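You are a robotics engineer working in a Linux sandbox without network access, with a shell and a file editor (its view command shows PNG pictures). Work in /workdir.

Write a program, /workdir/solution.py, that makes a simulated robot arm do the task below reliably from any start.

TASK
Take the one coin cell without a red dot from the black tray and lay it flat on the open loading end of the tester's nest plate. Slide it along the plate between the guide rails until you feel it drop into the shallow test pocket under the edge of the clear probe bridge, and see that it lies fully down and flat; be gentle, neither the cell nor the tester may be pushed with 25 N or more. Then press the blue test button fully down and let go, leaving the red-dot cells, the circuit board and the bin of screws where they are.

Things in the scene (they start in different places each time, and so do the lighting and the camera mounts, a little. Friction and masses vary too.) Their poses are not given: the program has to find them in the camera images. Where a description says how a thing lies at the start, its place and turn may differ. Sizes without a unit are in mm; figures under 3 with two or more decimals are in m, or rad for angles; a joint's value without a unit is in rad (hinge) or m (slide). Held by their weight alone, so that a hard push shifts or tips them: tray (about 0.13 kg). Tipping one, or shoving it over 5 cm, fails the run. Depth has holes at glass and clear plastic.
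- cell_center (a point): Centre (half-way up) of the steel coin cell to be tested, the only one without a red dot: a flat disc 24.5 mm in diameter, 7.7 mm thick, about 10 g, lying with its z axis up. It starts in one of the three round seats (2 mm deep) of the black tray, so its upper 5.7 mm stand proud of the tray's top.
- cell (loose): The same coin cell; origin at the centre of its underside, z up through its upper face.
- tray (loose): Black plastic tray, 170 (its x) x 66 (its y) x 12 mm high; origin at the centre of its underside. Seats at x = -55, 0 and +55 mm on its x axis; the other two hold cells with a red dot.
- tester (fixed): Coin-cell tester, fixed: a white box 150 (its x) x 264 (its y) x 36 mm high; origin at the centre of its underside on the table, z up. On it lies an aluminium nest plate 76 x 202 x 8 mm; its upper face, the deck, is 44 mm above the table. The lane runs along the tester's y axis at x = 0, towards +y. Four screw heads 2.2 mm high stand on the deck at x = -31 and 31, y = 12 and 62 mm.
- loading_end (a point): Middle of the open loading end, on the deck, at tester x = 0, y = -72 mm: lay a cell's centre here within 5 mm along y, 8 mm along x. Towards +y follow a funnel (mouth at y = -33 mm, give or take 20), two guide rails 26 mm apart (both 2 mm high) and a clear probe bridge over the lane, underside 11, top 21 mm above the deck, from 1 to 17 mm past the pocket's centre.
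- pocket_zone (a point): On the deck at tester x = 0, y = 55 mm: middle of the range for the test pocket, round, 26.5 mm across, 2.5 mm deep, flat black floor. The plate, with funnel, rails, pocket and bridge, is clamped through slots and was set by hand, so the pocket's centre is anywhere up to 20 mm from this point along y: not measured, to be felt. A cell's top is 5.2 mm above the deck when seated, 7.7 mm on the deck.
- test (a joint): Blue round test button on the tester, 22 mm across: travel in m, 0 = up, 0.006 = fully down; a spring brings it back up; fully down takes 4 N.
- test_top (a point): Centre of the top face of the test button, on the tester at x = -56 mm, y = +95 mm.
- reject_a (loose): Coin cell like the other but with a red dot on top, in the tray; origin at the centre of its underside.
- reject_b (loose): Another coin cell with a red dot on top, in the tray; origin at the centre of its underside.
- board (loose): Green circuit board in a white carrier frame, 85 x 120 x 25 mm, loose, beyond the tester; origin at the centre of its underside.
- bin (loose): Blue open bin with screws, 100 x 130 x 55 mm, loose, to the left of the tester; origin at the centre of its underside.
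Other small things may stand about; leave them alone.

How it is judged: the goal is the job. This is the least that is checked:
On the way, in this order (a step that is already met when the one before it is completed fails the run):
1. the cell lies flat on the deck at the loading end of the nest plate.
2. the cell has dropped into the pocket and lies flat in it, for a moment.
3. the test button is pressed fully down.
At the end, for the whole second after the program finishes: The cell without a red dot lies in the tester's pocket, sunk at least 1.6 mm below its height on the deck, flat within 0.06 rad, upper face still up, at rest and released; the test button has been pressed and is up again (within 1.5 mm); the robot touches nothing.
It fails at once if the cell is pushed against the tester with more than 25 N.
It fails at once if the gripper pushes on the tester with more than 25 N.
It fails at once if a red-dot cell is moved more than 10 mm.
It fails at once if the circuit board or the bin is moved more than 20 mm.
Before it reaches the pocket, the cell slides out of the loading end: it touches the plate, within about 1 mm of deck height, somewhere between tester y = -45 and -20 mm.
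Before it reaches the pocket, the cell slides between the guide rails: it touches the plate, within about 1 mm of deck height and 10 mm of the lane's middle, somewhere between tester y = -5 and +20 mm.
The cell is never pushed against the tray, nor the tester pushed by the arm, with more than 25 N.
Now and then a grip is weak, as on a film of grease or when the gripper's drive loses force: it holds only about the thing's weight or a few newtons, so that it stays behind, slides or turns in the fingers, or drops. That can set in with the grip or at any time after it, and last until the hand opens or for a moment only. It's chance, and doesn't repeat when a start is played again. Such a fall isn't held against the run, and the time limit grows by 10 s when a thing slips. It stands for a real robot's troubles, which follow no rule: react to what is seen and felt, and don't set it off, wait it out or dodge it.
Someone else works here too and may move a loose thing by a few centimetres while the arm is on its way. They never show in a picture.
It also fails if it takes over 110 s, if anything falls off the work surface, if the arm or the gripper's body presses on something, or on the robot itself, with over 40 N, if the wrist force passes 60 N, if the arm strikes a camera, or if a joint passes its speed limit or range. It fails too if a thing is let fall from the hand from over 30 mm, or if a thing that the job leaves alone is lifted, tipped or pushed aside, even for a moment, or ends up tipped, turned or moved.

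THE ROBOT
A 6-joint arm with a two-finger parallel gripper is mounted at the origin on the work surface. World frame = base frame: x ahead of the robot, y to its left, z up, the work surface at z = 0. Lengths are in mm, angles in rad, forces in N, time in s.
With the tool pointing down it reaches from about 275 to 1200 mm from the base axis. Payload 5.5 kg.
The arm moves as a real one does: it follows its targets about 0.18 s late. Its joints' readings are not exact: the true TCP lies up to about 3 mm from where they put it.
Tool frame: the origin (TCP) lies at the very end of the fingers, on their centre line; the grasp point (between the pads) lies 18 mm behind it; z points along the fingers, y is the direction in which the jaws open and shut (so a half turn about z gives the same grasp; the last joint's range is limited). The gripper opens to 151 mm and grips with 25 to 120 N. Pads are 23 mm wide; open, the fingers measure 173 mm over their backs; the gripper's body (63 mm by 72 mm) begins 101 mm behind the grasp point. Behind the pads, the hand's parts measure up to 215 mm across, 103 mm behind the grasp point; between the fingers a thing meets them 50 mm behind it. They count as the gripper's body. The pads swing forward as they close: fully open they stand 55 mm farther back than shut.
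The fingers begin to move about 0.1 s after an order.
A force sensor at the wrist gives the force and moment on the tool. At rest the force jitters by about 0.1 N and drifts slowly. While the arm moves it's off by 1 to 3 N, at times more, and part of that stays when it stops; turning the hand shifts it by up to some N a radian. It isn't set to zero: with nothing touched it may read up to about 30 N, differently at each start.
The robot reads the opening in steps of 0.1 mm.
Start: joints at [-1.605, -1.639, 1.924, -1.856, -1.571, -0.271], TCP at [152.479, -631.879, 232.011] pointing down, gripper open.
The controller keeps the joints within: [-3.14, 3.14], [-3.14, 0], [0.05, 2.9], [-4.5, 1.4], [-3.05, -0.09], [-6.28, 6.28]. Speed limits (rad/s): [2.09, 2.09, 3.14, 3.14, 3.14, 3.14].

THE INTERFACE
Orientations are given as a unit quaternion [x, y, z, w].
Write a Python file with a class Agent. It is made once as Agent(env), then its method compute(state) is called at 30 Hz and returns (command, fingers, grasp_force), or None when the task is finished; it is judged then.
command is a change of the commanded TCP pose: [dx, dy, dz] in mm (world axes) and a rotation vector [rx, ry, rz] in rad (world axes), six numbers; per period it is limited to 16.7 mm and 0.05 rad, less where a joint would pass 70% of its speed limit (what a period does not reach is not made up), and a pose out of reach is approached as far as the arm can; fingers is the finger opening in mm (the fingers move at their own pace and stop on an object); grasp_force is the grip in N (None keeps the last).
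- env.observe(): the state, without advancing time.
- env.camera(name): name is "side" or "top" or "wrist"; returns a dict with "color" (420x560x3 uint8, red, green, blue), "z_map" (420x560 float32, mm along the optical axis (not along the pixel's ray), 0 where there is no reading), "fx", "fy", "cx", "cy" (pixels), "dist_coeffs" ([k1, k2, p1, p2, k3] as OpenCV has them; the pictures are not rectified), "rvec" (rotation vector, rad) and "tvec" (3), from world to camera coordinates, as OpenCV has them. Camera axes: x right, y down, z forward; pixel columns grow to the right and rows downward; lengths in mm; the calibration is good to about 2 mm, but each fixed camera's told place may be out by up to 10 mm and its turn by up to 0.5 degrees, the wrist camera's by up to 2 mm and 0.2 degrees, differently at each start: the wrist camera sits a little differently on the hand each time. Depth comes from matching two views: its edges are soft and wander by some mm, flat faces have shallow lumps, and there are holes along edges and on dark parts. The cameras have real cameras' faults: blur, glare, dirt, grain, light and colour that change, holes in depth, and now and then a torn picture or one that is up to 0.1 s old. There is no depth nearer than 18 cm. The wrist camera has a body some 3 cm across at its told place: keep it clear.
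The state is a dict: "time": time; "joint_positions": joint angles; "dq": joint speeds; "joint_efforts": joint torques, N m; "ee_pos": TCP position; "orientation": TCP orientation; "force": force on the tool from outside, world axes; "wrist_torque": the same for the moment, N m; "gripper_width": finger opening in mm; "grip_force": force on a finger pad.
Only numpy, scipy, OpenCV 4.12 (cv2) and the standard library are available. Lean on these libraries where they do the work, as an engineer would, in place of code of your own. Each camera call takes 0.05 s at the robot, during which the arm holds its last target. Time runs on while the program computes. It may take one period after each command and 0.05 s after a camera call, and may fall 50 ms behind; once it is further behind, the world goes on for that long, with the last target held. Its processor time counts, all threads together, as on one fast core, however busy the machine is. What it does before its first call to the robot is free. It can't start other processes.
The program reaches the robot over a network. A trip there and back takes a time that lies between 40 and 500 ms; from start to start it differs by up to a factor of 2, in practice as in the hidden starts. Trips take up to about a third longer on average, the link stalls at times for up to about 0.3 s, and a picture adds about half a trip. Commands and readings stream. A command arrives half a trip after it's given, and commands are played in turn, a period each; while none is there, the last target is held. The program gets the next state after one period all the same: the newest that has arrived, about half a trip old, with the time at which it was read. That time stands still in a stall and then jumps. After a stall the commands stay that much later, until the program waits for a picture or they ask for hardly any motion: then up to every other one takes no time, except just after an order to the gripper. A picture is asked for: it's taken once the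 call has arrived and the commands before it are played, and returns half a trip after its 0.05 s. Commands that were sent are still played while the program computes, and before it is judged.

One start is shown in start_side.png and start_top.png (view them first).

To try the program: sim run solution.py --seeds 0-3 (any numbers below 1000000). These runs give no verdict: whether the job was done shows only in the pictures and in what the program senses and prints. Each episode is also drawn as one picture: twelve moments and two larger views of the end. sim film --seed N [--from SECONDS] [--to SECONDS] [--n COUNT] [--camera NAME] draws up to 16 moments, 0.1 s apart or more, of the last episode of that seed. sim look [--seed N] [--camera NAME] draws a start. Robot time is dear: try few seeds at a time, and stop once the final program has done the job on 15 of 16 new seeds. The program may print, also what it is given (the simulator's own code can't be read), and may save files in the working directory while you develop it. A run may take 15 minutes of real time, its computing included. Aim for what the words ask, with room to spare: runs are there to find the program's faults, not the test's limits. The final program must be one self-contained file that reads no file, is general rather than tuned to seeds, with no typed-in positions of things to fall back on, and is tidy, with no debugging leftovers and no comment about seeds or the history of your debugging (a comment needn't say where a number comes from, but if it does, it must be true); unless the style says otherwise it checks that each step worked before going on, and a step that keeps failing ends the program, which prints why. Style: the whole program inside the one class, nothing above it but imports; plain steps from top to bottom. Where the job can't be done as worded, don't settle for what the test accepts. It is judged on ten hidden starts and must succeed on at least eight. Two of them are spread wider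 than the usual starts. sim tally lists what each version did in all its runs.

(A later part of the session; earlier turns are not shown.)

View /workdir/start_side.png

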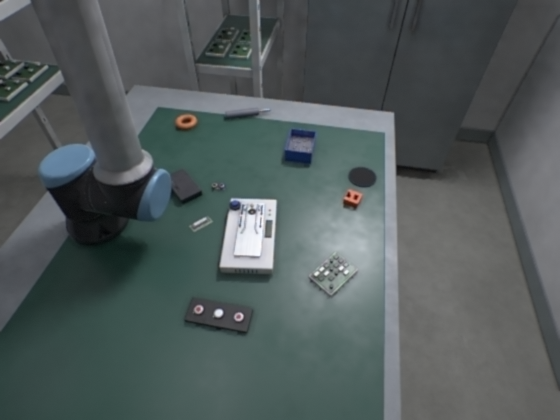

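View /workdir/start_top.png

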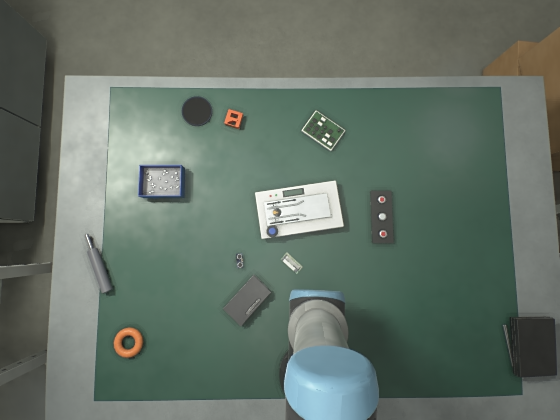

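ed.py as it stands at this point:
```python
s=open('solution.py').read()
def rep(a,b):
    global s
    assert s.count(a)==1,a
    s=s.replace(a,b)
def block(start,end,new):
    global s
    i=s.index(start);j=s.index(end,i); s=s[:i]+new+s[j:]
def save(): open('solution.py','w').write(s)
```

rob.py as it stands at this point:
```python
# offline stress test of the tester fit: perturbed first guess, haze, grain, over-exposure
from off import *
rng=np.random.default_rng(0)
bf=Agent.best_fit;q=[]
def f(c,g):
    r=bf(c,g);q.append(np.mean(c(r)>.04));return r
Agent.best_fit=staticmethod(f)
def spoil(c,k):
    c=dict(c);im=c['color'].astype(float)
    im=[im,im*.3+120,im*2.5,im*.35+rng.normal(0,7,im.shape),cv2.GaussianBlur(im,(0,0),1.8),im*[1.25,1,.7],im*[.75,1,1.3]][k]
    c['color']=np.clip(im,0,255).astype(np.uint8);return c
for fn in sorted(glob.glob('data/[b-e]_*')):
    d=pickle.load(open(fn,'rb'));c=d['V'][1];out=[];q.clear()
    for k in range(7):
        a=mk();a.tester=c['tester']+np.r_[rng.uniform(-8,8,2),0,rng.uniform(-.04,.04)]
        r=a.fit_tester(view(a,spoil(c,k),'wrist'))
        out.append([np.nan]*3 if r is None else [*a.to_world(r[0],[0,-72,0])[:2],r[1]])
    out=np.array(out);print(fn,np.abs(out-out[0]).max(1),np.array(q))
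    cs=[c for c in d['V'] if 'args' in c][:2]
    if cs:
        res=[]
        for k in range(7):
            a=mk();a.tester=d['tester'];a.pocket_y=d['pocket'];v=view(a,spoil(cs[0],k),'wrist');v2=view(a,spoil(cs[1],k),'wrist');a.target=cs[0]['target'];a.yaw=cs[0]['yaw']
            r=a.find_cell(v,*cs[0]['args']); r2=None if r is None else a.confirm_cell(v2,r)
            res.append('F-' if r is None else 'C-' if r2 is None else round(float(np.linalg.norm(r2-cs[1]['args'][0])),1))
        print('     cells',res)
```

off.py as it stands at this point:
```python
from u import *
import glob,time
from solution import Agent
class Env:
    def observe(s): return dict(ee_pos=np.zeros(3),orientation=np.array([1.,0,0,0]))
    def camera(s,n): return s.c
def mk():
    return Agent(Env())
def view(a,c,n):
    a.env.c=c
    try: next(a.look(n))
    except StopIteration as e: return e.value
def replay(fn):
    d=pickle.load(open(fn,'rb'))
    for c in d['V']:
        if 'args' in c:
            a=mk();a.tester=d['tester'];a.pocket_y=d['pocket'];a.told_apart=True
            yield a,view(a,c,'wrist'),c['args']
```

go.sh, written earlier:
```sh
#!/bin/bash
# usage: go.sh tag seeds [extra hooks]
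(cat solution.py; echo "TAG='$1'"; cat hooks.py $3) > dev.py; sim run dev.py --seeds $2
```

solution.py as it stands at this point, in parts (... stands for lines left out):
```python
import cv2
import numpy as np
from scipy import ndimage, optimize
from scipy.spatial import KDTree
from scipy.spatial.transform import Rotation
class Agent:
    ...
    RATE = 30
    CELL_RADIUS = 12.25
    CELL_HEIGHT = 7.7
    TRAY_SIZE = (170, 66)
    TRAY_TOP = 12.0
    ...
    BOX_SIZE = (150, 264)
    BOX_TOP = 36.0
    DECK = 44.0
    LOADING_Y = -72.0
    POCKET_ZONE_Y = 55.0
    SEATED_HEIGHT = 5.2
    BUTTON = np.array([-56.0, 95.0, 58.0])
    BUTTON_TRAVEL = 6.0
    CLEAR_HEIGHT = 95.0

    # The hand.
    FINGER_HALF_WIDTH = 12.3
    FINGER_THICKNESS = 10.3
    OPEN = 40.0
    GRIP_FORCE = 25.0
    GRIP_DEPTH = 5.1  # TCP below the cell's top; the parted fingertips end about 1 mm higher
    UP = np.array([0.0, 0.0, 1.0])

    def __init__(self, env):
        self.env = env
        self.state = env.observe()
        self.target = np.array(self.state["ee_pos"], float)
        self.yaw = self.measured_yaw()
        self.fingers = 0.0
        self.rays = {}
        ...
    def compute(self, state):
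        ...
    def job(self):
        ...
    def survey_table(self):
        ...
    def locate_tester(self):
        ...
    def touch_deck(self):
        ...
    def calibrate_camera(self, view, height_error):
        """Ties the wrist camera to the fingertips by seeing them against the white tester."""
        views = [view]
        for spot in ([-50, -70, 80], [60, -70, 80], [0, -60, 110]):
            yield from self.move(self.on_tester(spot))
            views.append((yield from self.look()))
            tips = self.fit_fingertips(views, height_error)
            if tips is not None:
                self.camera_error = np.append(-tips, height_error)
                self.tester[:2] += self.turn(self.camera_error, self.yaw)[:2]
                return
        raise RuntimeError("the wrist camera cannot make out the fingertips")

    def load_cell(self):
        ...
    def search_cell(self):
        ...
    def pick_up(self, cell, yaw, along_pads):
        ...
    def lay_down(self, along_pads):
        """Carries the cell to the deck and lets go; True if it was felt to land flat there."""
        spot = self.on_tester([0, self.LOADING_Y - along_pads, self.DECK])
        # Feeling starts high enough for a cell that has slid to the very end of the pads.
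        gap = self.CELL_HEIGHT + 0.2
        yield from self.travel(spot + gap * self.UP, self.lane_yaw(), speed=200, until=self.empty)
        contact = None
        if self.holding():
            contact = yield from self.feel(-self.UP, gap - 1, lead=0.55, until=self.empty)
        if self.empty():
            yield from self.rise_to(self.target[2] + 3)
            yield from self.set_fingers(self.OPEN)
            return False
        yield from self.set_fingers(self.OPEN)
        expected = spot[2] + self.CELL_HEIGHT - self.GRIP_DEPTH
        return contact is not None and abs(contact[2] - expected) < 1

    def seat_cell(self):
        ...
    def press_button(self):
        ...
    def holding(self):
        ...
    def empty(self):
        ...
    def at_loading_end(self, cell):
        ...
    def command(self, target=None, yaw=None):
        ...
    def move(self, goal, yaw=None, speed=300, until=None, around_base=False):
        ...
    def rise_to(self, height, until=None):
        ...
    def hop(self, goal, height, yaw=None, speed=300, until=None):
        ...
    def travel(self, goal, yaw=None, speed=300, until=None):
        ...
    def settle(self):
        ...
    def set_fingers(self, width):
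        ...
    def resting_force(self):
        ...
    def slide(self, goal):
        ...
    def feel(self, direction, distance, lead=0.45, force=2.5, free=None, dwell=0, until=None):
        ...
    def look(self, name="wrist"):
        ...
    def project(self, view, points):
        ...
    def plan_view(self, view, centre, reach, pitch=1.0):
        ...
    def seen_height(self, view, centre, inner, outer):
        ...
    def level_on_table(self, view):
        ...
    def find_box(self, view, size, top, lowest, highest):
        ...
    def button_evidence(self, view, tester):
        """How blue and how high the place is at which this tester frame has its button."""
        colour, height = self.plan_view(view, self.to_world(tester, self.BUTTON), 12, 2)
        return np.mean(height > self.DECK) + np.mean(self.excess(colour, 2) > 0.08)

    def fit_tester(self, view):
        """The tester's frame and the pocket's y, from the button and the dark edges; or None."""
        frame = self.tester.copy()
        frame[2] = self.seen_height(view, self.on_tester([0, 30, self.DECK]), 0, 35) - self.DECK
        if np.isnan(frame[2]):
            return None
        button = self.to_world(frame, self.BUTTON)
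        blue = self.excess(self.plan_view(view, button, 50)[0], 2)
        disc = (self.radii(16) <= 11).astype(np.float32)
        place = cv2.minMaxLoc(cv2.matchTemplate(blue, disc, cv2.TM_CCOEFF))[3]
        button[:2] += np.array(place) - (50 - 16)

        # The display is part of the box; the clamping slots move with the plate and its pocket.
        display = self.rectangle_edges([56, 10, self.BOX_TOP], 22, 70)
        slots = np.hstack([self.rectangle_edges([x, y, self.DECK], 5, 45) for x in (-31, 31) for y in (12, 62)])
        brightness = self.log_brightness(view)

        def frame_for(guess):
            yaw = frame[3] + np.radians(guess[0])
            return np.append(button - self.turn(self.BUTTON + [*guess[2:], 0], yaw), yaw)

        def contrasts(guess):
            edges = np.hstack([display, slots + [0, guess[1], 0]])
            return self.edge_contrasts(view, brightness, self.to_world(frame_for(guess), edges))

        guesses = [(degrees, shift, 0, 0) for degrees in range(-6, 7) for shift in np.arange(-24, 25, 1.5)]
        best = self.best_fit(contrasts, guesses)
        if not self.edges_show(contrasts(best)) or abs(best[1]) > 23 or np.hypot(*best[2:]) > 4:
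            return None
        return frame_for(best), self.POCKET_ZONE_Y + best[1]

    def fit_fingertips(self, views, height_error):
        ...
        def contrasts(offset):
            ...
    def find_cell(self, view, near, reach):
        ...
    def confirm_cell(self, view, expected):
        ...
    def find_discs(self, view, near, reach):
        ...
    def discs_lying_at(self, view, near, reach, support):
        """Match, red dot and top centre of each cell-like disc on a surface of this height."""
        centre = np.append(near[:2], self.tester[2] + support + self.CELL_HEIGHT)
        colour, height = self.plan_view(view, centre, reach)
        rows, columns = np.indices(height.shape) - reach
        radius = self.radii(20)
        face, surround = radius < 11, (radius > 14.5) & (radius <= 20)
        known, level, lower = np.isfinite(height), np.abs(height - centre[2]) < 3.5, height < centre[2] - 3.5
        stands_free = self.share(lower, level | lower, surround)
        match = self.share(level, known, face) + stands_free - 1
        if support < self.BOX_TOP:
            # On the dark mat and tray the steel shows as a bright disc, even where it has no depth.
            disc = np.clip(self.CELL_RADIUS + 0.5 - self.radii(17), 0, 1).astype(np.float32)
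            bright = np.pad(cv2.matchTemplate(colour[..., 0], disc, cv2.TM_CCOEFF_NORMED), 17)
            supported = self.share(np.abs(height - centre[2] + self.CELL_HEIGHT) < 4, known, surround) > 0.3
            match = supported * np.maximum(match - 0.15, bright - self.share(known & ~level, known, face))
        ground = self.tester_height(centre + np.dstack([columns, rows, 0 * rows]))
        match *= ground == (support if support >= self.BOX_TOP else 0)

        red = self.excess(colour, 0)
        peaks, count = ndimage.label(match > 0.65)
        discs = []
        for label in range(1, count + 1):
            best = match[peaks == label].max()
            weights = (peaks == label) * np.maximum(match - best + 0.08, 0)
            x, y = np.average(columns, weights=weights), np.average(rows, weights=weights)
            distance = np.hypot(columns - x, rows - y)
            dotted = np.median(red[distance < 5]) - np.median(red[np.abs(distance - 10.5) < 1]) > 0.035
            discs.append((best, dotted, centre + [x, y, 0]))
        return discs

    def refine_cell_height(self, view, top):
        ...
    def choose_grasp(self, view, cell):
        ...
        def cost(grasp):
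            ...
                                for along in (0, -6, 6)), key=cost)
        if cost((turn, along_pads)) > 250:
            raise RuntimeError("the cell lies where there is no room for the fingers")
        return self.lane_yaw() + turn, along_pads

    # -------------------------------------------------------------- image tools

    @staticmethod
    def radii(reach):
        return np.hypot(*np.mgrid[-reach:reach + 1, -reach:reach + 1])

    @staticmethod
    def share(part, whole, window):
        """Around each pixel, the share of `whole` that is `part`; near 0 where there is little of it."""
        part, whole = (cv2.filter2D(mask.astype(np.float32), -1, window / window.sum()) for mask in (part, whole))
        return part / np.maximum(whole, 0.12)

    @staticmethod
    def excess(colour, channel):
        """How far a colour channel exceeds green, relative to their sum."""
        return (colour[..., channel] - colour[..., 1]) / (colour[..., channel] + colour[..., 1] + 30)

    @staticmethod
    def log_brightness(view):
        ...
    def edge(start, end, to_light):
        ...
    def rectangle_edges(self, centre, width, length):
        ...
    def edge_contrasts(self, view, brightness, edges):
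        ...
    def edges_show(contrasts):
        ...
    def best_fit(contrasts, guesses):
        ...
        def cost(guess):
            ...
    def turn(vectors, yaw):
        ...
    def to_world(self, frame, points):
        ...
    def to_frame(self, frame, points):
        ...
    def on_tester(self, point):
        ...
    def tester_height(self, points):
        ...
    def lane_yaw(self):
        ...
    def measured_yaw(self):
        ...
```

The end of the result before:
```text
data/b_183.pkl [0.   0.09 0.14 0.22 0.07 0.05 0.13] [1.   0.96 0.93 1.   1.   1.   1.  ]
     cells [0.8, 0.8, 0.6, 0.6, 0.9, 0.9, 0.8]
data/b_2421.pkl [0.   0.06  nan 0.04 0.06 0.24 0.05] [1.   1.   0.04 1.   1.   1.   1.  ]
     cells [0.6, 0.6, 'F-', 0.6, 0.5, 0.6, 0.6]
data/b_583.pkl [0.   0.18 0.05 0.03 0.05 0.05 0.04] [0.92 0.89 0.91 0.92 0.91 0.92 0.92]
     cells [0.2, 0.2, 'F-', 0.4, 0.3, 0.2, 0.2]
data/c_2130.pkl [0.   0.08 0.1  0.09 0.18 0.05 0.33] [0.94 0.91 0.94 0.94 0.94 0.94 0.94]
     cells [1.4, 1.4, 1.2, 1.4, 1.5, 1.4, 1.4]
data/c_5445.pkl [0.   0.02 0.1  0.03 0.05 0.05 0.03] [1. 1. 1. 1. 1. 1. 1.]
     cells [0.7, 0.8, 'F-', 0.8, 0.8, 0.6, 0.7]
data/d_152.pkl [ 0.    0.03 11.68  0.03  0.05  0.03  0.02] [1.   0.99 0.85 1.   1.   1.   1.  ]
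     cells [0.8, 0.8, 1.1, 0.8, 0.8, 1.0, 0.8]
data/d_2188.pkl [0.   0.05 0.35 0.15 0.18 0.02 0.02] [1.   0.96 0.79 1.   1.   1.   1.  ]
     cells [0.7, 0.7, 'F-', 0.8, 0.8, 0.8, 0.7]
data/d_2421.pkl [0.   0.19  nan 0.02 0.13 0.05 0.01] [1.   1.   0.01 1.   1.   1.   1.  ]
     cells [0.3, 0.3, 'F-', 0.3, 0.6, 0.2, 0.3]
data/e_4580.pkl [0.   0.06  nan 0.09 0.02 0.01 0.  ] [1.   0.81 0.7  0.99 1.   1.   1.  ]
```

```bash
cd /workdir; python3 - <<'E'
from ed import *
rep('''for y in (12, 62)])
''','''for y in (12, 62)])
        outward = np.array([[np.sin(a), -np.cos(a), 0] for a in np.linspace(-0.8, 0.8, 16)])
        pocket_rim = np.stack([10.5 * outward, 15.5 * outward]) + [0, self.POCKET_ZONE_Y, self.DECK]
''')
rep("edges = np.hstack([display, slots + [0, guess[1], 0]])","edges = np.hstack([display, np.hstack([slots, pocket_rim]) + [0, guess[1], 0]])")
rep('''        if not self.edges_show(contrasts(best)) or abs(best[1]) > 23 or np.hypot(*best[2:]) > 4:
''','''        shown = self.edges_show(contrasts(best)) and self.edges_show(contrasts(best)[-len(outward):])
        if not shown or abs(best[1]) > 23 or np.hypot(*best[2:]) > 4:
''')
rep('''        def frame_for(guess):''','''        # A guess is a turn in degrees, the plate's shift, and the button's x and y correction.
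        def frame_for(guess):''')
save()
E
python3 rob.py | grep -v cells; ./go.sh e 102
```

```text
data/b_183.pkl [0.   0.01 0.12 0.2  0.19 0.03 0.08] [1.   0.97 0.94 1.   1.   1.   1.  ]
data/b_2421.pkl [0.   0.05  nan 0.01 0.07 0.24 0.04] [1.   1.   0.04 1.   1.   1.   1.  ]
data/b_583.pkl [0.   0.06 0.07 0.1  0.08 0.04 0.03] [0.93 0.9  0.92 0.93 0.92 0.93 0.93]
data/c_2130.pkl [0.   0.06 0.11 0.24 0.04 0.04 0.34] [0.95 0.91 0.95 0.95 0.95 0.95 0.95]
data/c_5445.pkl [0.   0.05 0.15 0.   0.08 0.01 0.06] [1. 1. 1. 1. 1. 1. 1.]
data/d_152.pkl [ 0.    0.05 11.65  0.09  0.07  0.01  0.03] [1.   0.99 0.86 1.   1.   1.   1.  ]
data/d_2188.pkl [0.   0.06 0.4  0.17 0.06 0.06 0.04] [1.   0.97 0.81 1.   1.   1.   1.  ]
data/d_2421.pkl [0.   0.2   nan 0.03 0.16 0.04 0.02] [1.   1.   0.03 1.   1.   1.   1.  ]
data/e_4580.pkl [0.   0.12  nan 0.18 0.15 0.05 0.12] [1.   0.83 0.73 0.99 1.   1.   1.  ]
seed 102: ran (67.5 s, 0.59 s of it while the program computed)
  peaks (forces smoothed over 0.04 s; joint_speed as a share of its limit): {'wrist_N': 13.17, 'joint_speed': 0.32}
  printed:
    id e_4580
      0.00 box [485.   70.    0.   -0.1] 0.92 1.46
      0.00 box [ 445.   -215.      0.      0.45] 0.8 0.0
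      4.53 fit [-0.06  7.49  1.16 -0.72] good 1.00 mean 0.32
     11.72 feel [  0.04 -74.01  45.22] y-pocket -136.50 took 4.3
     13.40 fit [ 0.96 -1.83] good 1.00 mean 0.26
     13.40 cal [-0.96  1.83  1.51] [474.9   68.03   0.9   -0.11] 62.49
     16.10   discs [(0.88, False, 19), (0.87, True, 19), (0.87, True, 19)]
     16.10 cell [ -52.91 -318.51   17.62] cpu 0.14
     18.46   discs [(0.89, False, 19)]
     18.46 confirm [-0.59 -0.8  -0.01]
     21.05 pick True 0.0 21.5 24.6
     22.42 laid False [ -53.06 -317.88   61.89]
    The cell slipped in the fingers.
     23.75   discs [(0.89, False, 19), (0.87, True, 20), (0.85, True, 20)]
     23.75 cell [ -52.47 -319.18   17.96] cpu 0.14
     26.07   discs [(0.88, False, 19)]
     26.07 confirm [-0.65  0.01 -0.33]
     28.77 pick True 0.0 21.5 24.6
     37.65 feel [  0.1  -72.03  46.96] y-pocket -134.52 took 6.2
     38.15 laid True [  0.02 -72.01  46.9 ]
     51.44 feel [ 0.01 39.09 47.42] y-pocket -23.40 took 3.6
     56.48 feel [ 0.09 47.08 49.16] y-pocket -15.41 took 4.4
    The cell's top is felt 5.2 mm above the deck.
     63.42 feel [-55.88  95.02  51.97] y-pocket 32.53 took 3.3
    The button met its stop after 6.0 mm.
    Done: the cell lies in the pocket and the test button was pressed.
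seed 102 drawn, picture: /workdir/pics/film_22_102.png
1 run
```

```bash
cd /workdir; python3 - <<'E'
from off import *
d=pickle.load(open('data/d_152.pkl','rb'));c=d['V'][1];ims=[]
for g in (1,2.5):
    a=mk();a.tester=c['tester'];c2=dict(c);c2['color']=np.clip(c['color']*float(g),0,255).astype(np.uint8)
    r=a.fit_tester(view(a,c2,'wrist'));print(r,'pocket',a.to_world(r[0],[0,r[1],44]));ims.append(bgr(c2))
d=pickle.load(open('data/e_4580.pkl','rb'));c=d['V'][3];a=mk();v=view(a,c,'wrist');v['hand']=c['hand']
t=a.fit_fingertips([v],1.5);print(t)
im=cv2.resize(bgr(c)[180:250,195:285],None,fx=6,fy=6,interpolation=cv2.INTER_CUBIC)
for p in a.project(v,a.to_world(c['hand'],np.array([[12.3,y,z] for y in(-10.3,0,10.3) for z in (0,10,26)])+[*t,-1.5])): cv2.circle(im,tuple(((p-[195,180]+.5)*6).astype(int)),2,(0,0,255),-1)
cv2.imwrite('m.png',np.hstack(ims+[im]))
E
```

View /workdir/m.png

```text
(array([594.68, 270.79,   1.54,   0.14]), np.float64(69.77488635750524)) pocket [585.18 339.92  45.54]
(array([593.39, 279.9 ,   1.54,   0.14]), np.float64(60.470721030604324)) pocket [585.24 339.82  45.54]
[ 0.96 -1.65]
```

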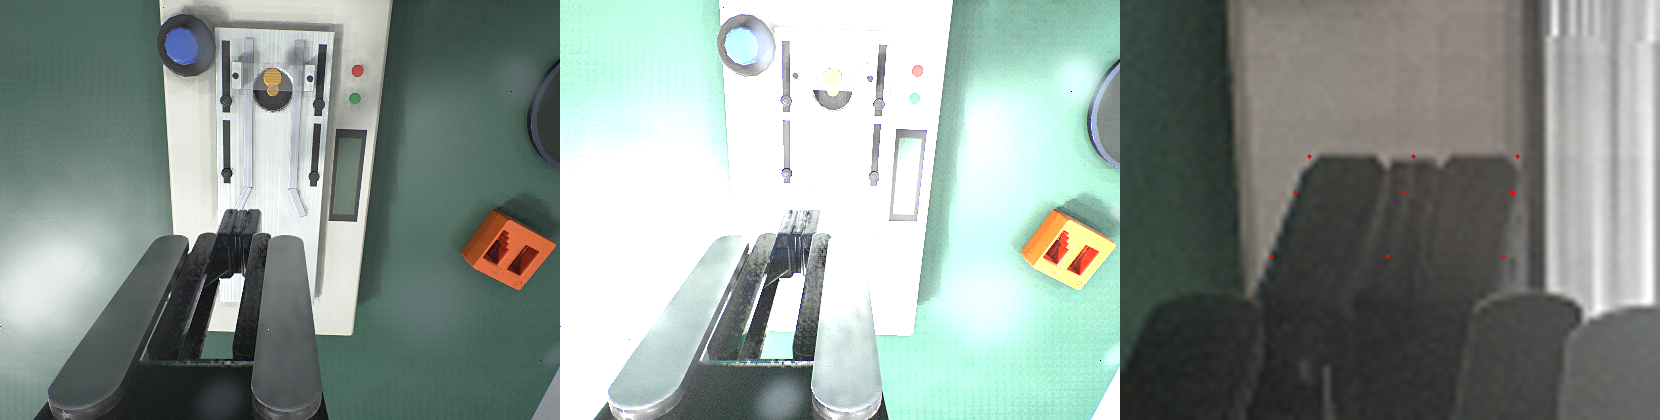

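```bash
cd /workdir; python3 - <<'E'
from ed import *
rep("        blue = self.excess(self.plan_view(view, button, 50)[0], 2)\n","""        colour, height = self.plan_view(view, button, 50)
        blue_and_high = self.excess(colour, 2) + np.float32(0.2) * (np.abs(height - button[2]) < 4)
""")
rep("cv2.matchTemplate(blue, disc","cv2.matchTemplate(blue_and_high, disc")
block('        """How far a colour channel exceeds green',"    @staticmethod\n    def log_b",'''        """How far a colour channel exceeds the mean of the other two, relative to their sum."""
        chosen = colour[..., channel]
        others = (colour.sum(axis=-1) - chosen) / 2
        return (chosen - others) / (chosen + others + 30)

''')
rep("[-50, -70, 80]","[-51, -70, 80]")
save()
E
python3 rob.py; sim run solution.py --seeds 200-207
```

```text
data/b_183.pkl [0.   0.01 0.12 0.01 0.19 0.01 0.08] [1.   0.97 0.94 1.   1.   1.   1.  ]
     cells [0.8, 0.8, 0.6, 0.6, 0.9, 0.9, 0.8]
data/b_2421.pkl [0.   0.12  nan 0.02 0.09 0.24 0.04] [1.   1.   0.07 1.   1.   1.   1.  ]
     cells [0.6, 0.6, 'F-', 0.6, 0.5, 0.6, 0.6]
data/b_583.pkl [0.   0.06 0.06 0.1  0.08 0.04 0.03] [0.93 0.9  0.92 0.93 0.92 0.93 0.93]
     cells [0.2, 0.2, 'F-', 0.4, 0.3, 0.2, 'F-']
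data/c_2130.pkl [0.   0.06 0.08 0.24 0.04 0.11 0.34] [0.95 0.91 0.95 0.95 0.95 0.95 0.95]
     cells [1.4, 1.4, 1.2, 1.4, 1.5, 1.4, 1.4]
data/c_5445.pkl [0.   0.05 0.14 0.   0.27 0.01 0.06] [1. 1. 1. 1. 1. 1. 1.]
     cells [0.7, 0.8, 'F-', 0.8, 0.8, 0.6, 0.7]
data/d_152.pkl [0.   0.05 0.11 0.08 0.07 0.04 0.02] [1.   0.99 0.98 1.   1.   1.   1.  ]
     cells [0.8, 0.8, 1.1, 0.8, 0.8, 1.0, 'C-']
data/d_2188.pkl [0.   0.05 0.41 0.17 0.06 0.06 0.04] [1.   0.97 0.81 1.   1.   1.   1.  ]
     cells [0.7, 0.7, 'F-', 0.8, 0.8, 0.8, 0.7]
data/d_2421.pkl [0.   0.19  nan 0.04 0.16 0.04 0.  ] [1.   1.   0.05 1.   1.   1.   1.  ]
     cells [0.3, 0.3, 'F-', 0.3, 0.6, 0.2, 0.3]
data/e_4580.pkl [0.   0.06  nan 0.2  0.11 0.05 0.08] [1.   0.83 0.73 0.99 1.   1.   1.  ]
     cells [1.0, 'F-', 'F-', 0.9, 1.3, 1.1, 1.0]
seed 200: ran (76.0 s, 0.74 s of it while the program computed)
  peaks (forces smoothed over 0.04 s; joint_speed as a share of its limit): {'wrist_N': 9.89, 'joint_speed': 0.36}
  printed:
    The cell slipped in the fingers.
    The cell slipped in the fingers.
    The cell's top is felt 5.2 mm above the deck.
    The button met its stop after 6.1 mm.
    Done: the cell lies in the pocket and the test button was pressed.
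seed 201: ran (61.71 s, 0.5 s of it while the program computed)
  peaks (forces smoothed over 0.04 s; joint_speed as a share of its limit): {'wrist_N': 11.94, 'joint_speed': 0.35}
  printed:
    The cell's top is felt 5.1 mm above the deck.
    The button met its stop after 6.1 mm.
    Done: the cell lies in the pocket and the test button was pressed.
seed 202: ran (61.91 s, 0.51 s of it while the program computed)
  peaks (forces smoothed over 0.04 s; joint_speed as a share of its limit): {'wrist_N': 12.01, 'joint_speed': 0.29}
  printed:
    The cell's top is felt 5.2 mm above the deck.
    The button met its stop after 6.0 mm.
    Done: the cell lies in the pocket and the test button was pressed.
seed 203: ran (64.32 s, 0.51 s of it while the program computed)
  peaks (forces smoothed over 0.04 s; joint_speed as a share of its limit): {'wrist_N': 10.74, 'joint_speed': 0.34}
  printed:
    The cell's top is felt 5.2 mm above the deck.
    The button met its stop after 6.1 mm.
    Done: the cell lies in the pocket and the test button was pressed.
seed 204: ran (62.83 s, 0.48 s of it while the program computed)
  peaks (forces smoothed over 0.04 s; joint_speed as a share of its limit): {'wrist_N': 10.51, 'joint_speed': 0.37}
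  printed:
    The cell's top is felt 5.2 mm above the deck.
    The button met its stop after 6.1 mm.
    Done: the cell lies in the pocket and the test button was pressed.
seed 205: ran (64.13 s, 0.5 s of it while the program computed)
  peaks (forces smoothed over 0.04 s; joint_speed as a share of its limit): {'wrist_N': 10.92, 'joint_speed': 0.32}
  printed:
    The cell's top is felt 5.2 mm above the deck.
    The button met its stop after 6.0 mm.
    Done: the cell lies in the pocket and the test button was pressed.
seed 206: ran (68.77 s, 0.59 s of it while the program computed)
  peaks (forces smoothed over 0.04 s; joint_speed as a share of its limit): {'wrist_N': 10.26, 'joint_speed': 0.37}
  printed:
    The cell slipped in the fingers.
    The cell's top is felt 5.2 mm above the deck.
    The button met its stop after 6.1 mm.
    Done: the cell lies in the pocket and the test button was pressed.
seed 207: ran (67.23 s, 0.53 s of it while the program computed)
  peaks (forces smoothed over 0.04 s; joint_speed as a share of its limit): {'wrist_N': 11.68, 'joint_speed': 0.35}
  printed:
    The cell's top is felt 5.2 mm above the deck.
    The button met its stop after 6.1 mm.
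    Done: the cell lies in the pocket and the test button was pressed.
seed 200 drawn, picture: /workdir/pics/film_30_200.png
seed 201 drawn, picture: /workdir/pics/film_30_201.png
seed 202 drawn, picture: /workdir/pics/film_30_202.png
seed 203 drawn, picture: /workdir/pics/film_30_203.png
seed 204 drawn, picture: /workdir/pics/film_30_204.png
seed 205 drawn, picture: /workdir/pics/film_30_205.png
seed 206 drawn, picture: /workdir/pics/film_30_206.png
seed 207 drawn, picture: /workdir/pics/film_30_207.png
8 run
```

```bash
cd /workdir; python3 - <<'E'
from ed import *
block('    def excess(',"    @staticmethod\n    def log_b",'''    def excess(colour, channel, other):
        """How far one colour channel exceeds another, relative to their sum."""
        return (colour[..., channel] - colour[..., other]) / (colour[..., channel] + colour[..., other] + 30)

''')
rep("    RATE = 30\n","    RATE = 30\n    UP = np.array([0.0, 0.0, 1.0])\n    RED, GREEN, BLUE = range(3)\n")
rep("higher\n    UP = np.array([0.0, 0.0, 1.0])\n","higher\n")
rep("self.excess(colour, 2) > 0.08","self.excess(colour, self.BLUE, self.GREEN) > 0.08")
rep("        blue_and_high = self.excess(colour, 2) + np.float32(0.2) * (np.abs(height - button[2]) < 4)\n","        blue_and_high = self.excess(colour, self.BLUE, self.RED)\n        blue_and_high += 0.3 * (np.abs(height - button[2]) < 4)\n")
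rep("self.excess(colour, 0)","self.excess(colour, self.RED, self.GREEN)")
rep("            dotted = np.median(red[distance < 5]) - np.median(red[np.abs(distance - 10.5) < 1]) > 0.035\n","""            middle, rim = np.median(red[distance < 5]), np.median(red[np.abs(distance - 10.5) < 1])
            dotted = middle - max(rim, 0) > 0.035
""")
rep("""            yield from self.rise_to(self.target[2] + 3)
""","""            yield from self.rise_to(self.target[2] + 3)
            yield from self.settle()
            if self.state["gripper_width"] > 2 and self.state["grip_force"] > 5:
                raise RuntimeError("the cell has turned on edge in the fingers")
""")
save()
E
python3 rob.py; python3 - <<'E'
import off,glob,numpy as np
src=open('solution.py').read().replace("            dotted = middle","            M.append((round(float(middle),3),round(float(rim),3))) if best>.8 else 0\n            dotted = middle")
g={'M':[]};exec(src,g);off.Agent=g['Agent']
for fn in glob.glob('data/[a-e]_*'):
    for a,v,args in off.replay(fn): a.find_discs(v,*args)
M=np.array(g['M']);x=np.sort(M[:,0]-np.maximum(M[:,1],0));print(len(x),x[x<.035][-5:].tolist(),x[x>.035][:5].tolist())
E
sim film --seed 200 --from 22 --to 44 --n 16 --camera wrist
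```

```text
data/b_183.pkl [0.   0.01 0.12 0.01 0.19 0.01 0.08] [1.   0.97 0.94 1.   1.   1.   1.  ]
     cells [0.8, 0.8, 0.6, 0.6, 0.9, 0.9, 0.8]
data/b_2421.pkl [0.   0.12  nan 0.02 0.09 0.24 0.05] [1.   1.   0.11 1.   1.   1.   1.  ]
     cells [0.6, 0.6, 'F-', 0.6, 0.5, 0.6, 'F-']
data/b_583.pkl [0.   0.06 0.06 0.1  0.08 0.04 0.03] [0.93 0.9  0.92 0.93 0.92 0.93 0.93]
     cells [0.2, 0.2, 'F-', 0.4, 0.3, 0.2, 0.2]
data/c_2130.pkl [0.   0.06 0.08 0.24 0.04 0.11 0.34] [0.95 0.91 0.95 0.95 0.95 0.95 0.95]
     cells [1.4, 1.4, 1.2, 1.4, 1.5, 1.4, 1.4]
data/c_5445.pkl [0.   0.05 0.15 0.   0.27 0.01 0.06] [1. 1. 1. 1. 1. 1. 1.]
     cells [0.7, 0.8, 'F-', 0.8, 0.8, 0.6, 0.7]
data/d_152.pkl [0.   0.05 0.11 0.08 0.07 0.04 0.02] [1.   0.99 0.98 1.   1.   1.   1.  ]
     cells [0.8, 0.8, 1.1, 0.8, 0.8, 1.0, 0.8]
data/d_2188.pkl [0.   0.04 0.33 0.09 0.02 0.05 0.07] [1.   0.97 0.81 1.   1.   1.   1.  ]
     cells [0.7, 0.7, 'F-', 0.8, 0.8, 0.8, 0.7]
data/d_2421.pkl [0.   0.19  nan 0.04 0.16 0.04 0.  ] [1.   1.   0.05 1.   1.   1.   1.  ]
     cells [0.3, 0.3, 'F-', 0.3, 0.6, 0.2, 0.3]
data/e_4580.pkl [0.   0.06  nan 0.2  0.11 0.05 0.08] [1.   0.83 0.73 0.99 1.   1.   1.  ]
     cells [1.0, 'F-', 'F-', 0.9, 1.3, 1.1, 'F-']
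73 [0.0, 0.0, 0.0, 0.0, 0.002] [0.12, 0.13699999999999998, 0.154, 0.174, 0.182]
picture: /workdir/pics/part_0_200.png
```

View /workdir/pics/part_0_200.png

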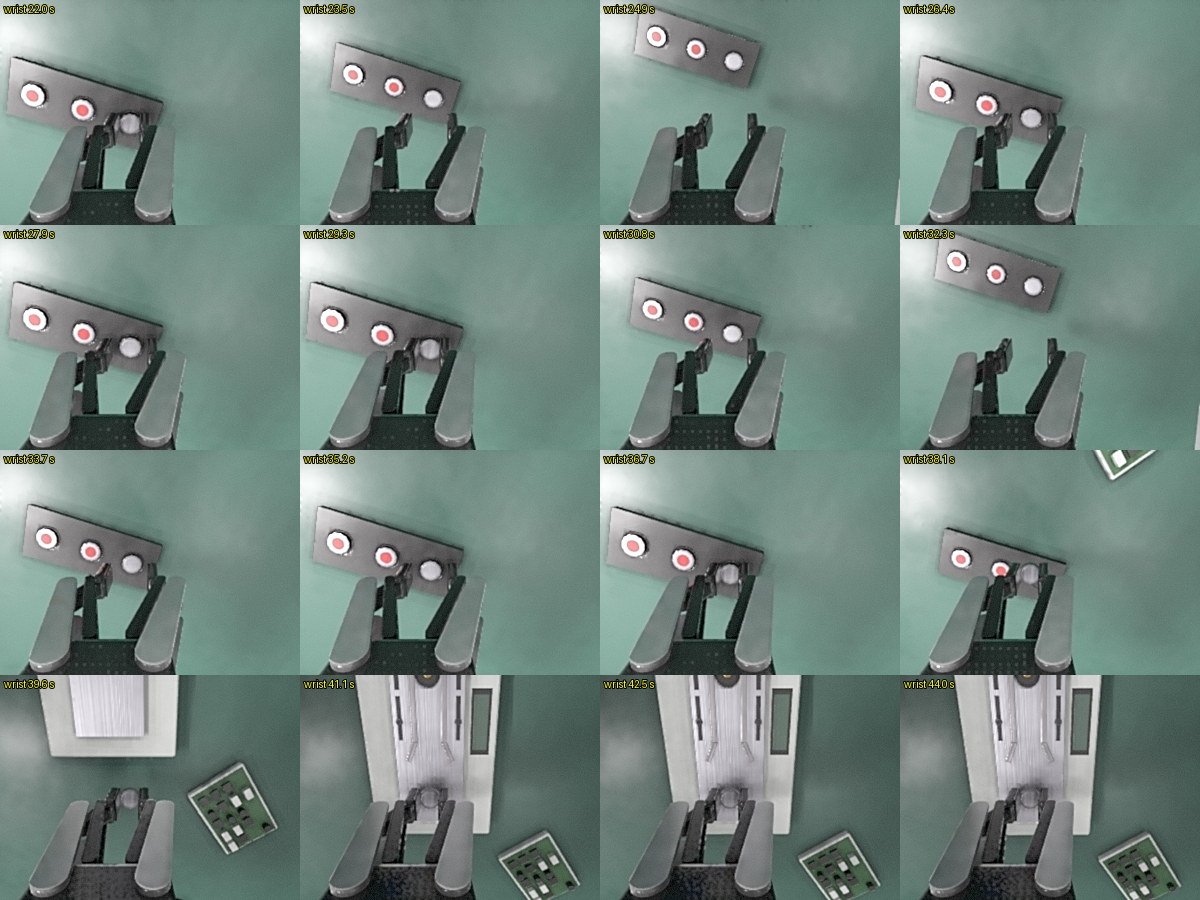

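```bash
cd /workdir; sim run solution.py --seeds 300-307 | tee f1.txt | grep -v drawn
```

```text
seed 300: ran (63.95 s, 0.51 s of it while the program computed)
  peaks (forces smoothed over 0.04 s; joint_speed as a share of its limit): {'wrist_N': 12.31, 'joint_speed': 0.35}
  printed:
    The cell's top is felt 5.1 mm above the deck.
    The button met its stop after 6.1 mm.
    Done: the cell lies in the pocket and the test button was pressed.
seed 301: ran (67.42 s, 0.5 s of it while the program computed)
  peaks (forces smoothed over 0.04 s; joint_speed as a share of its limit): {'wrist_N': 12.17, 'joint_speed': 0.33}
  printed:
    The cell's top is felt 5.2 mm above the deck.
    The button met its stop after 6.0 mm.
    Done: the cell lies in the pocket and the test button was pressed.
seed 302: ran (67.9 s, 0.51 s of it while the program computed)
  peaks (forces smoothed over 0.04 s; joint_speed as a share of its limit): {'wrist_N': 11.9, 'joint_speed': 0.38}
  printed:
    The cell's top is felt 5.1 mm above the deck.
    The button met its stop after 6.1 mm.
    Done: the cell lies in the pocket and the test button was pressed.
seed 303: ran (67.56 s, 0.51 s of it while the program computed)
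  peaks (forces smoothed over 0.04 s; joint_speed as a share of its limit): {'wrist_N': 10.81, 'joint_speed': 0.38}
  printed:
    The cell's top is felt 5.2 mm above the deck.
    The button met its stop after 6.1 mm.
    Done: the cell lies in the pocket and the test button was pressed.
seed 304: ran (62.61 s, 0.53 s of it while the program computed)
  peaks (forces smoothed over 0.04 s; joint_speed as a share of its limit): {'wrist_N': 10.69, 'joint_speed': 0.34}
  printed:
    The cell's top is felt 5.2 mm above the deck.
    The button met its stop after 6.1 mm.
    Done: the cell lies in the pocket and the test button was pressed.
seed 305: ran (59.07 s, 0.51 s of it while the program computed)
  peaks (forces smoothed over 0.04 s; joint_speed as a share of its limit): {'wrist_N': 10.77, 'joint_speed': 0.34}
  printed:
    The cell's top is felt 5.2 mm above the deck.
    The button met its stop after 6.1 mm.
    Done: the cell lies in the pocket and the test button was pressed.
seed 306: ran (80.28 s, 0.96 s of it while the program computed)
  peaks (forces smoothed over 0.04 s; joint_speed as a share of its limit): {'wrist_N': 12.77, 'joint_speed': 0.28}
  printed:
    The cell slipped in the fingers.
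    The cell had moved or the grip was weak.
    The cell's top is felt 5.2 mm above the deck.
    The button met its stop after 5.9 mm.
    Done: the cell lies in the pocket and the test button was pressed.
seed 307: ran (61.21 s, 0.5 s of it while the program computed)
  peaks (forces smoothed over 0.04 s; joint_speed as a share of its limit): {'wrist_N': 12.37, 'joint_speed': 0.34}
  printed:
    The cell's top is felt 5.2 mm above the deck.
    The button met its stop after 6.0 mm.
    Done: the cell lies in the pocket and the test button was pressed.
8 run
```

```bash
cd /workdir; sim run solution.py --seeds 308-315 | tee f2.txt | grep -v drawn; sim film --seed 306 --from 20 --to 47 --n 16 --camera wrist
```

```text
seed 308: ran (60.51 s, 0.52 s of it while the program computed)
  peaks (forces smoothed over 0.04 s; joint_speed as a share of its limit): {'wrist_N': 10.88, 'joint_speed': 0.35}
  printed:
    The cell's top is felt 5.2 mm above the deck.
    The button met its stop after 6.1 mm.
    Done: the cell lies in the pocket and the test button was pressed.
seed 309: ran (59.65 s, 0.49 s of it while the program computed)
  peaks (forces smoothed over 0.04 s; joint_speed as a share of its limit): {'wrist_N': 12.62, 'joint_speed': 0.32}
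  printed:
    The cell's top is felt 5.2 mm above the deck.
    The button met its stop after 6.0 mm.
    Done: the cell lies in the pocket and the test button was pressed.
seed 310: ran (57.48 s, 0.47 s of it while the program computed)
  peaks (forces smoothed over 0.04 s; joint_speed as a share of its limit): {'wrist_N': 12.47, 'joint_speed': 0.34}
  printed:
    The cell's top is felt 5.1 mm above the deck.
    The button met its stop after 6.1 mm.
    Done: the cell lies in the pocket and the test button was pressed.
seed 311: ran (65.39 s, 0.51 s of it while the program computed)
  peaks (forces smoothed over 0.04 s; joint_speed as a share of its limit): {'wrist_N': 10.94, 'joint_speed': 0.35}
  printed:
    The cell's top is felt 5.2 mm above the deck.
    The button met its stop after 6.1 mm.
    Done: the cell lies in the pocket and the test button was pressed.
seed 312: ran (62.89 s, 0.48 s of it while the program computed)
  peaks (forces smoothed over 0.04 s; joint_speed as a share of its limit): {'wrist_N': 10.81, 'joint_speed': 0.34}
  printed:
    The cell's top is felt 5.2 mm above the deck.
    The button met its stop after 6.1 mm.
    Done: the cell lies in the pocket and the test button was pressed.
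seed 313: ran (61.27 s, 0.48 s of it while the program computed)
  peaks (forces smoothed over 0.04 s; joint_speed as a share of its limit): {'wrist_N': 11.36, 'joint_speed': 0.33}
  printed:
    The cell's top is felt 5.2 mm above the deck.
    The button met its stop after 6.1 mm.
    Done: the cell lies in the pocket and the test button was pressed.
seed 314: ran (63.11 s, 0.47 s of it while the program computed)
  peaks (forces smoothed over 0.04 s; joint_speed as a share of its limit): {'wrist_N': 11.52, 'joint_speed': 0.31}
  printed:
    The cell's top is felt 5.2 mm above the deck.
    The button met its stop after 6.1 mm.
    Done: the cell lies in the pocket and the test button was pressed.
seed 315: ran (58.35 s, 0.48 s of it while the program computed)
  peaks (forces smoothed over 0.04 s; joint_speed as a share of its limit): {'wrist_N': 10.45, 'joint_speed': 0.31}
  printed:
    The cell's top is felt 5.2 mm above the deck.
    The button met its stop after 6.1 mm.
    Done: the cell lies in the pocket and the test button was pressed.
8 run
picture: /workdir/pics/part_1_306.png
```

```bash
cd /workdir; python3 -c "
import cv2,numpy as np,glob
T=[cv2.putText(cv2.resize(cv2.imread(glob.glob(f'pics/film_*_{s}.png')[0])[675:],None,fx=.55,fy=.55,interpolation=cv2.INTER_AREA),str(s),(5,40),0,.8,(0,255,255),2) for s in range(300,316)]
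T+=[T[0]*0]*2
cv2.imwrite('m.png',np.vstack([np.hstack(T[i:i+3]) for i in range(0,18,3)]))"; sim tally; grep -n -i -E "seed|debug|open\(|pickle" solution.py; wc -l solution.py
```

View /workdir/m.png

View /workdir/pics/part_1_306.png

```text
versions 1-4: 7 runs
version 5, dev.py: 1 runs, on seeds 10; peak wrist force 11 N, highest fall 0 mm, largest shift of a thing to be left alone 0 mm
version 6, dev.py: 3 runs, on seeds 0-2; peak wrist force 12 N, highest fall 0 mm, largest shift of a thing to be left alone 0 mm
version 7, dev.py: 1 runs, on seeds 3; peak wrist force 11 N, highest fall 35 mm, largest shift of a thing to be left alone 0 mm
version 8, dev.py: 1 runs, on seeds 4; peak wrist force 11 N, highest fall 13 mm, largest shift of a thing to be left alone 0 mm
version 9, dev.py: 1 runs, on seeds 6; peak wrist force 12 N, highest fall 9 mm, largest shift of a thing to be left alone 0 mm
version 10, dev.py: 1 runs, on seeds 8; peak wrist force 10 N, highest fall 0 mm, largest shift of a thing to be left alone 0 mm
version 11, dev.py: 1 runs, on seeds 0; peak wrist force 11 N, highest fall 9 mm, largest shift of a thing to be left alone 0 mm
version 12, solution.py: 4 runs, on seeds 100-103; peak wrist force 14 N, highest fall 0 mm, largest shift of a thing to be left alone 0 mm
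version 13, dev.py: 1 runs, on seeds 102; peak wrist force 14 N, highest fall 0 mm, largest shift of a thing to be left alone 0 mm
version 14, dev.py: 1 runs, on seeds 102; peak wrist force 13 N, highest fall 0 mm, largest shift of a thing to be left alone 0 mm
version 15, solution.py: 8 runs, on seeds 200-207; peak wrist force 12 N, highest fall 0 mm, largest shift of a thing to be left alone 0 mm
version 16, solution.py as it stands: 16 runs, on seeds 300-315; peak wrist force 13 N, highest fall 0 mm, largest shift of a thing to be left alone 0 mm
694 solution.py
```

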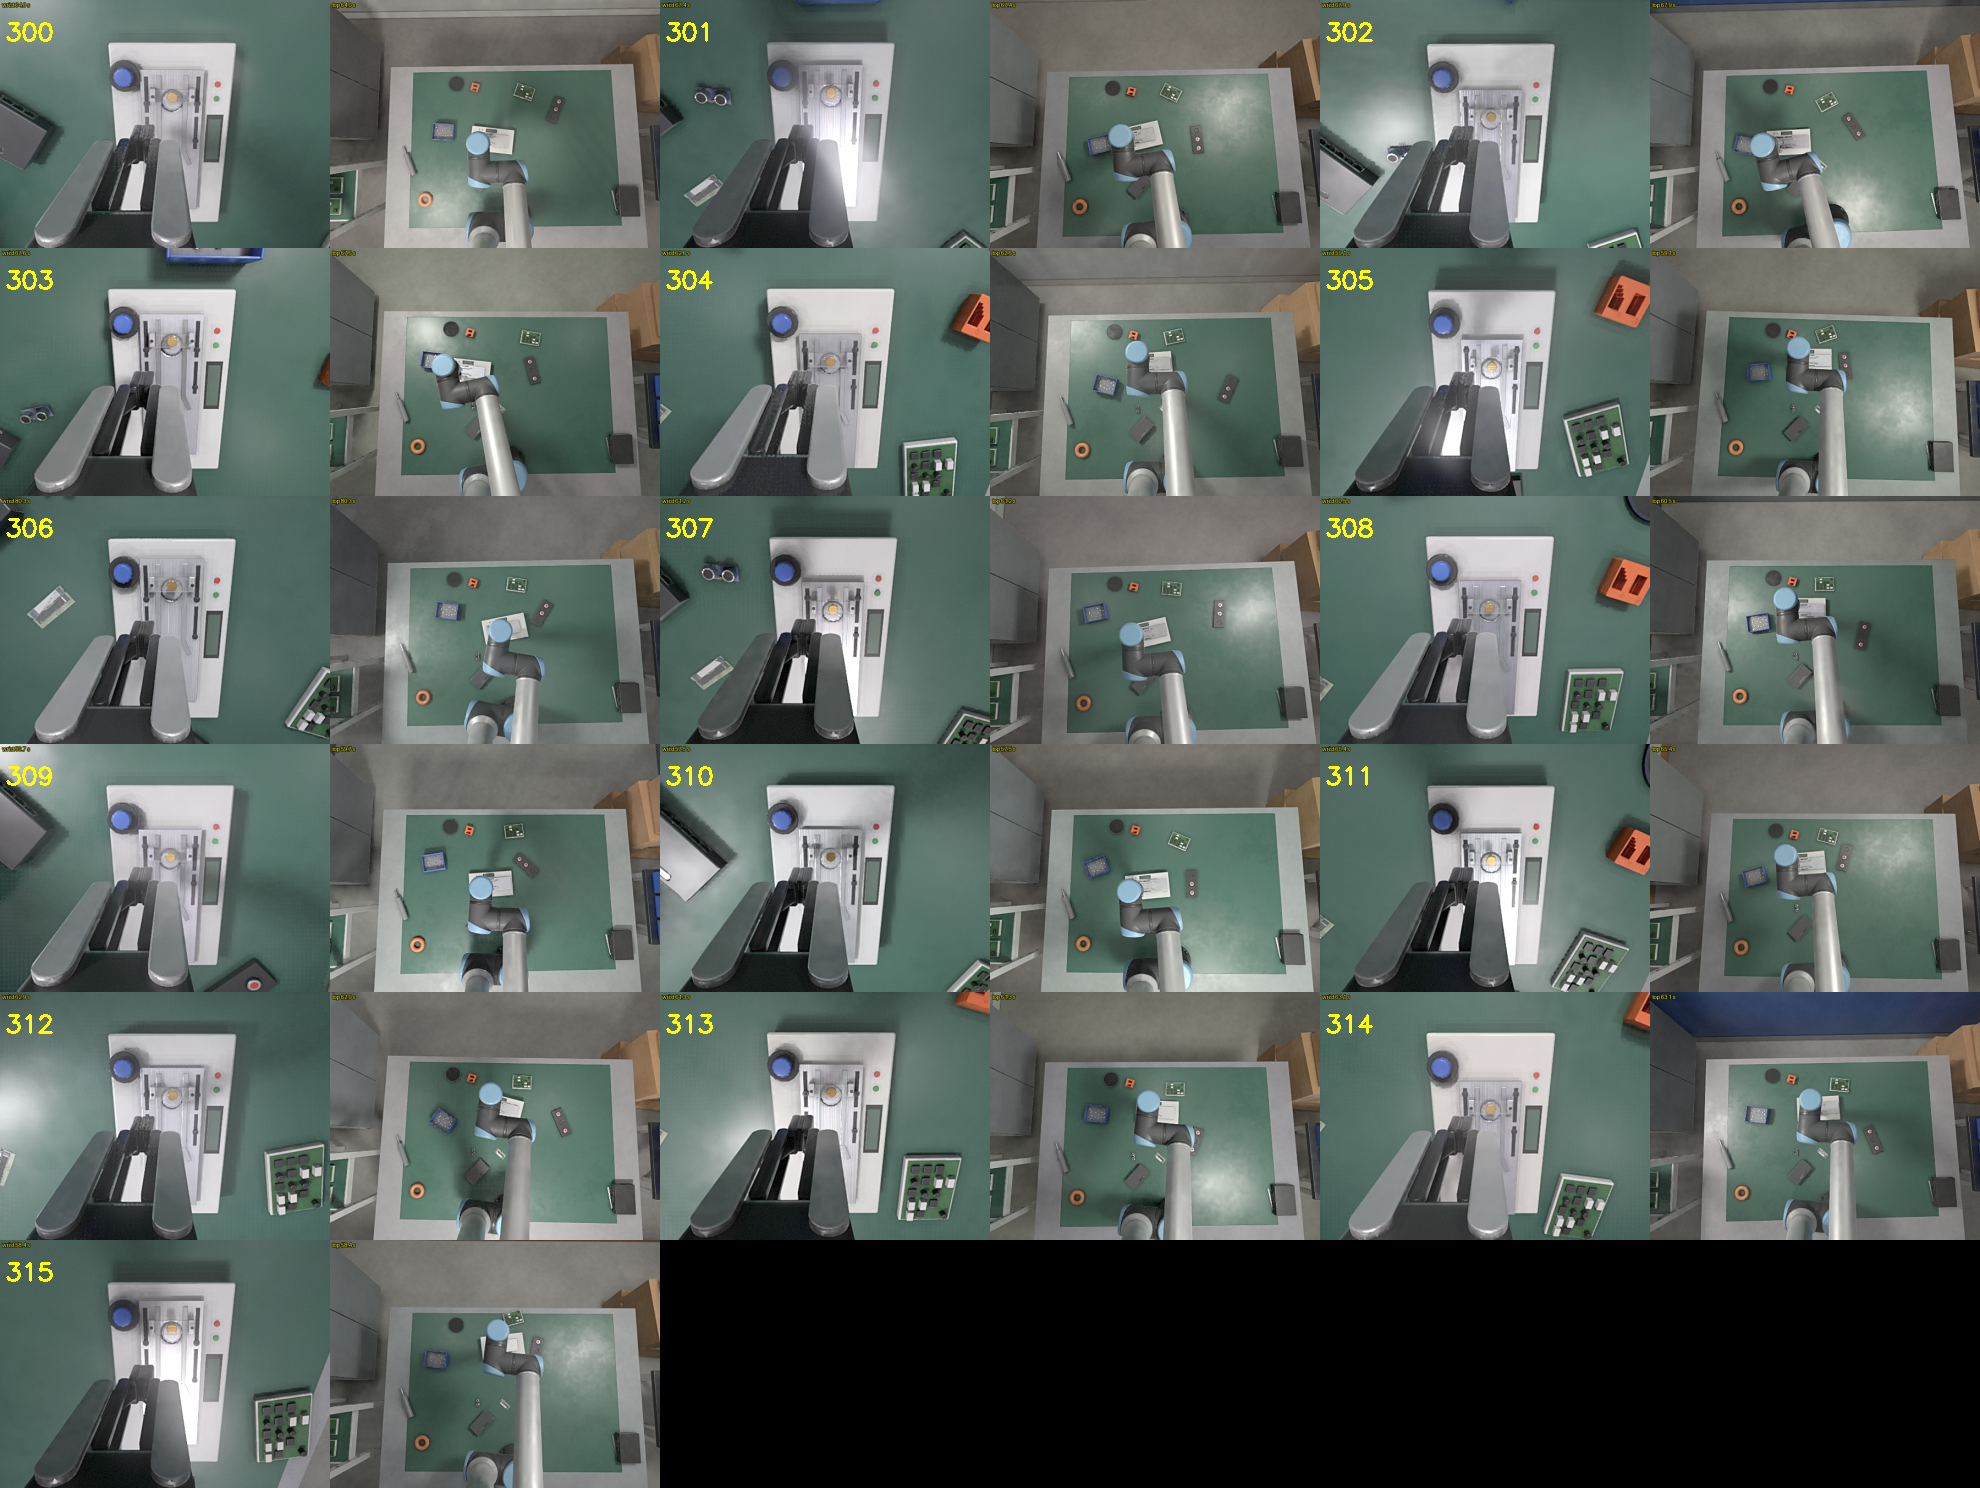

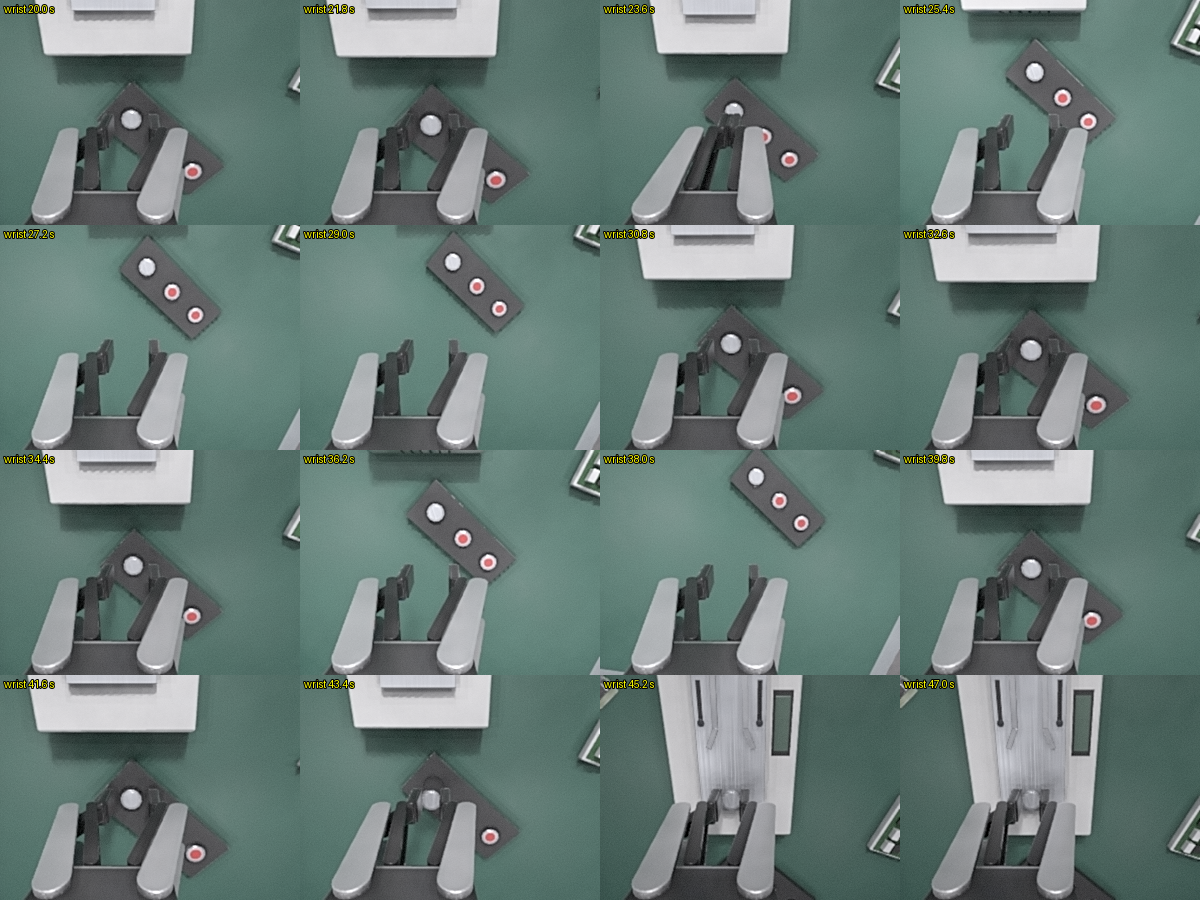

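```bash
cd /workdir; rm -rf data __pycache__ p0.py p1.py p2.py u.py off.py rob.py ed.py lg.py sh.py h2.py h3.py h4.py hooks.py dev.py go.sh m.png m1.png f1.txt f2.txt; ls; sim tally | tail -1
```

```text
pics
solution.py
start_side.png
start_top.png
version 16, solution.py as it stands: 16 runs, on seeds 300-315; peak wrist force 13 N, highest fall 0 mm, largest shift of a thing to be left alone 0 mm
```

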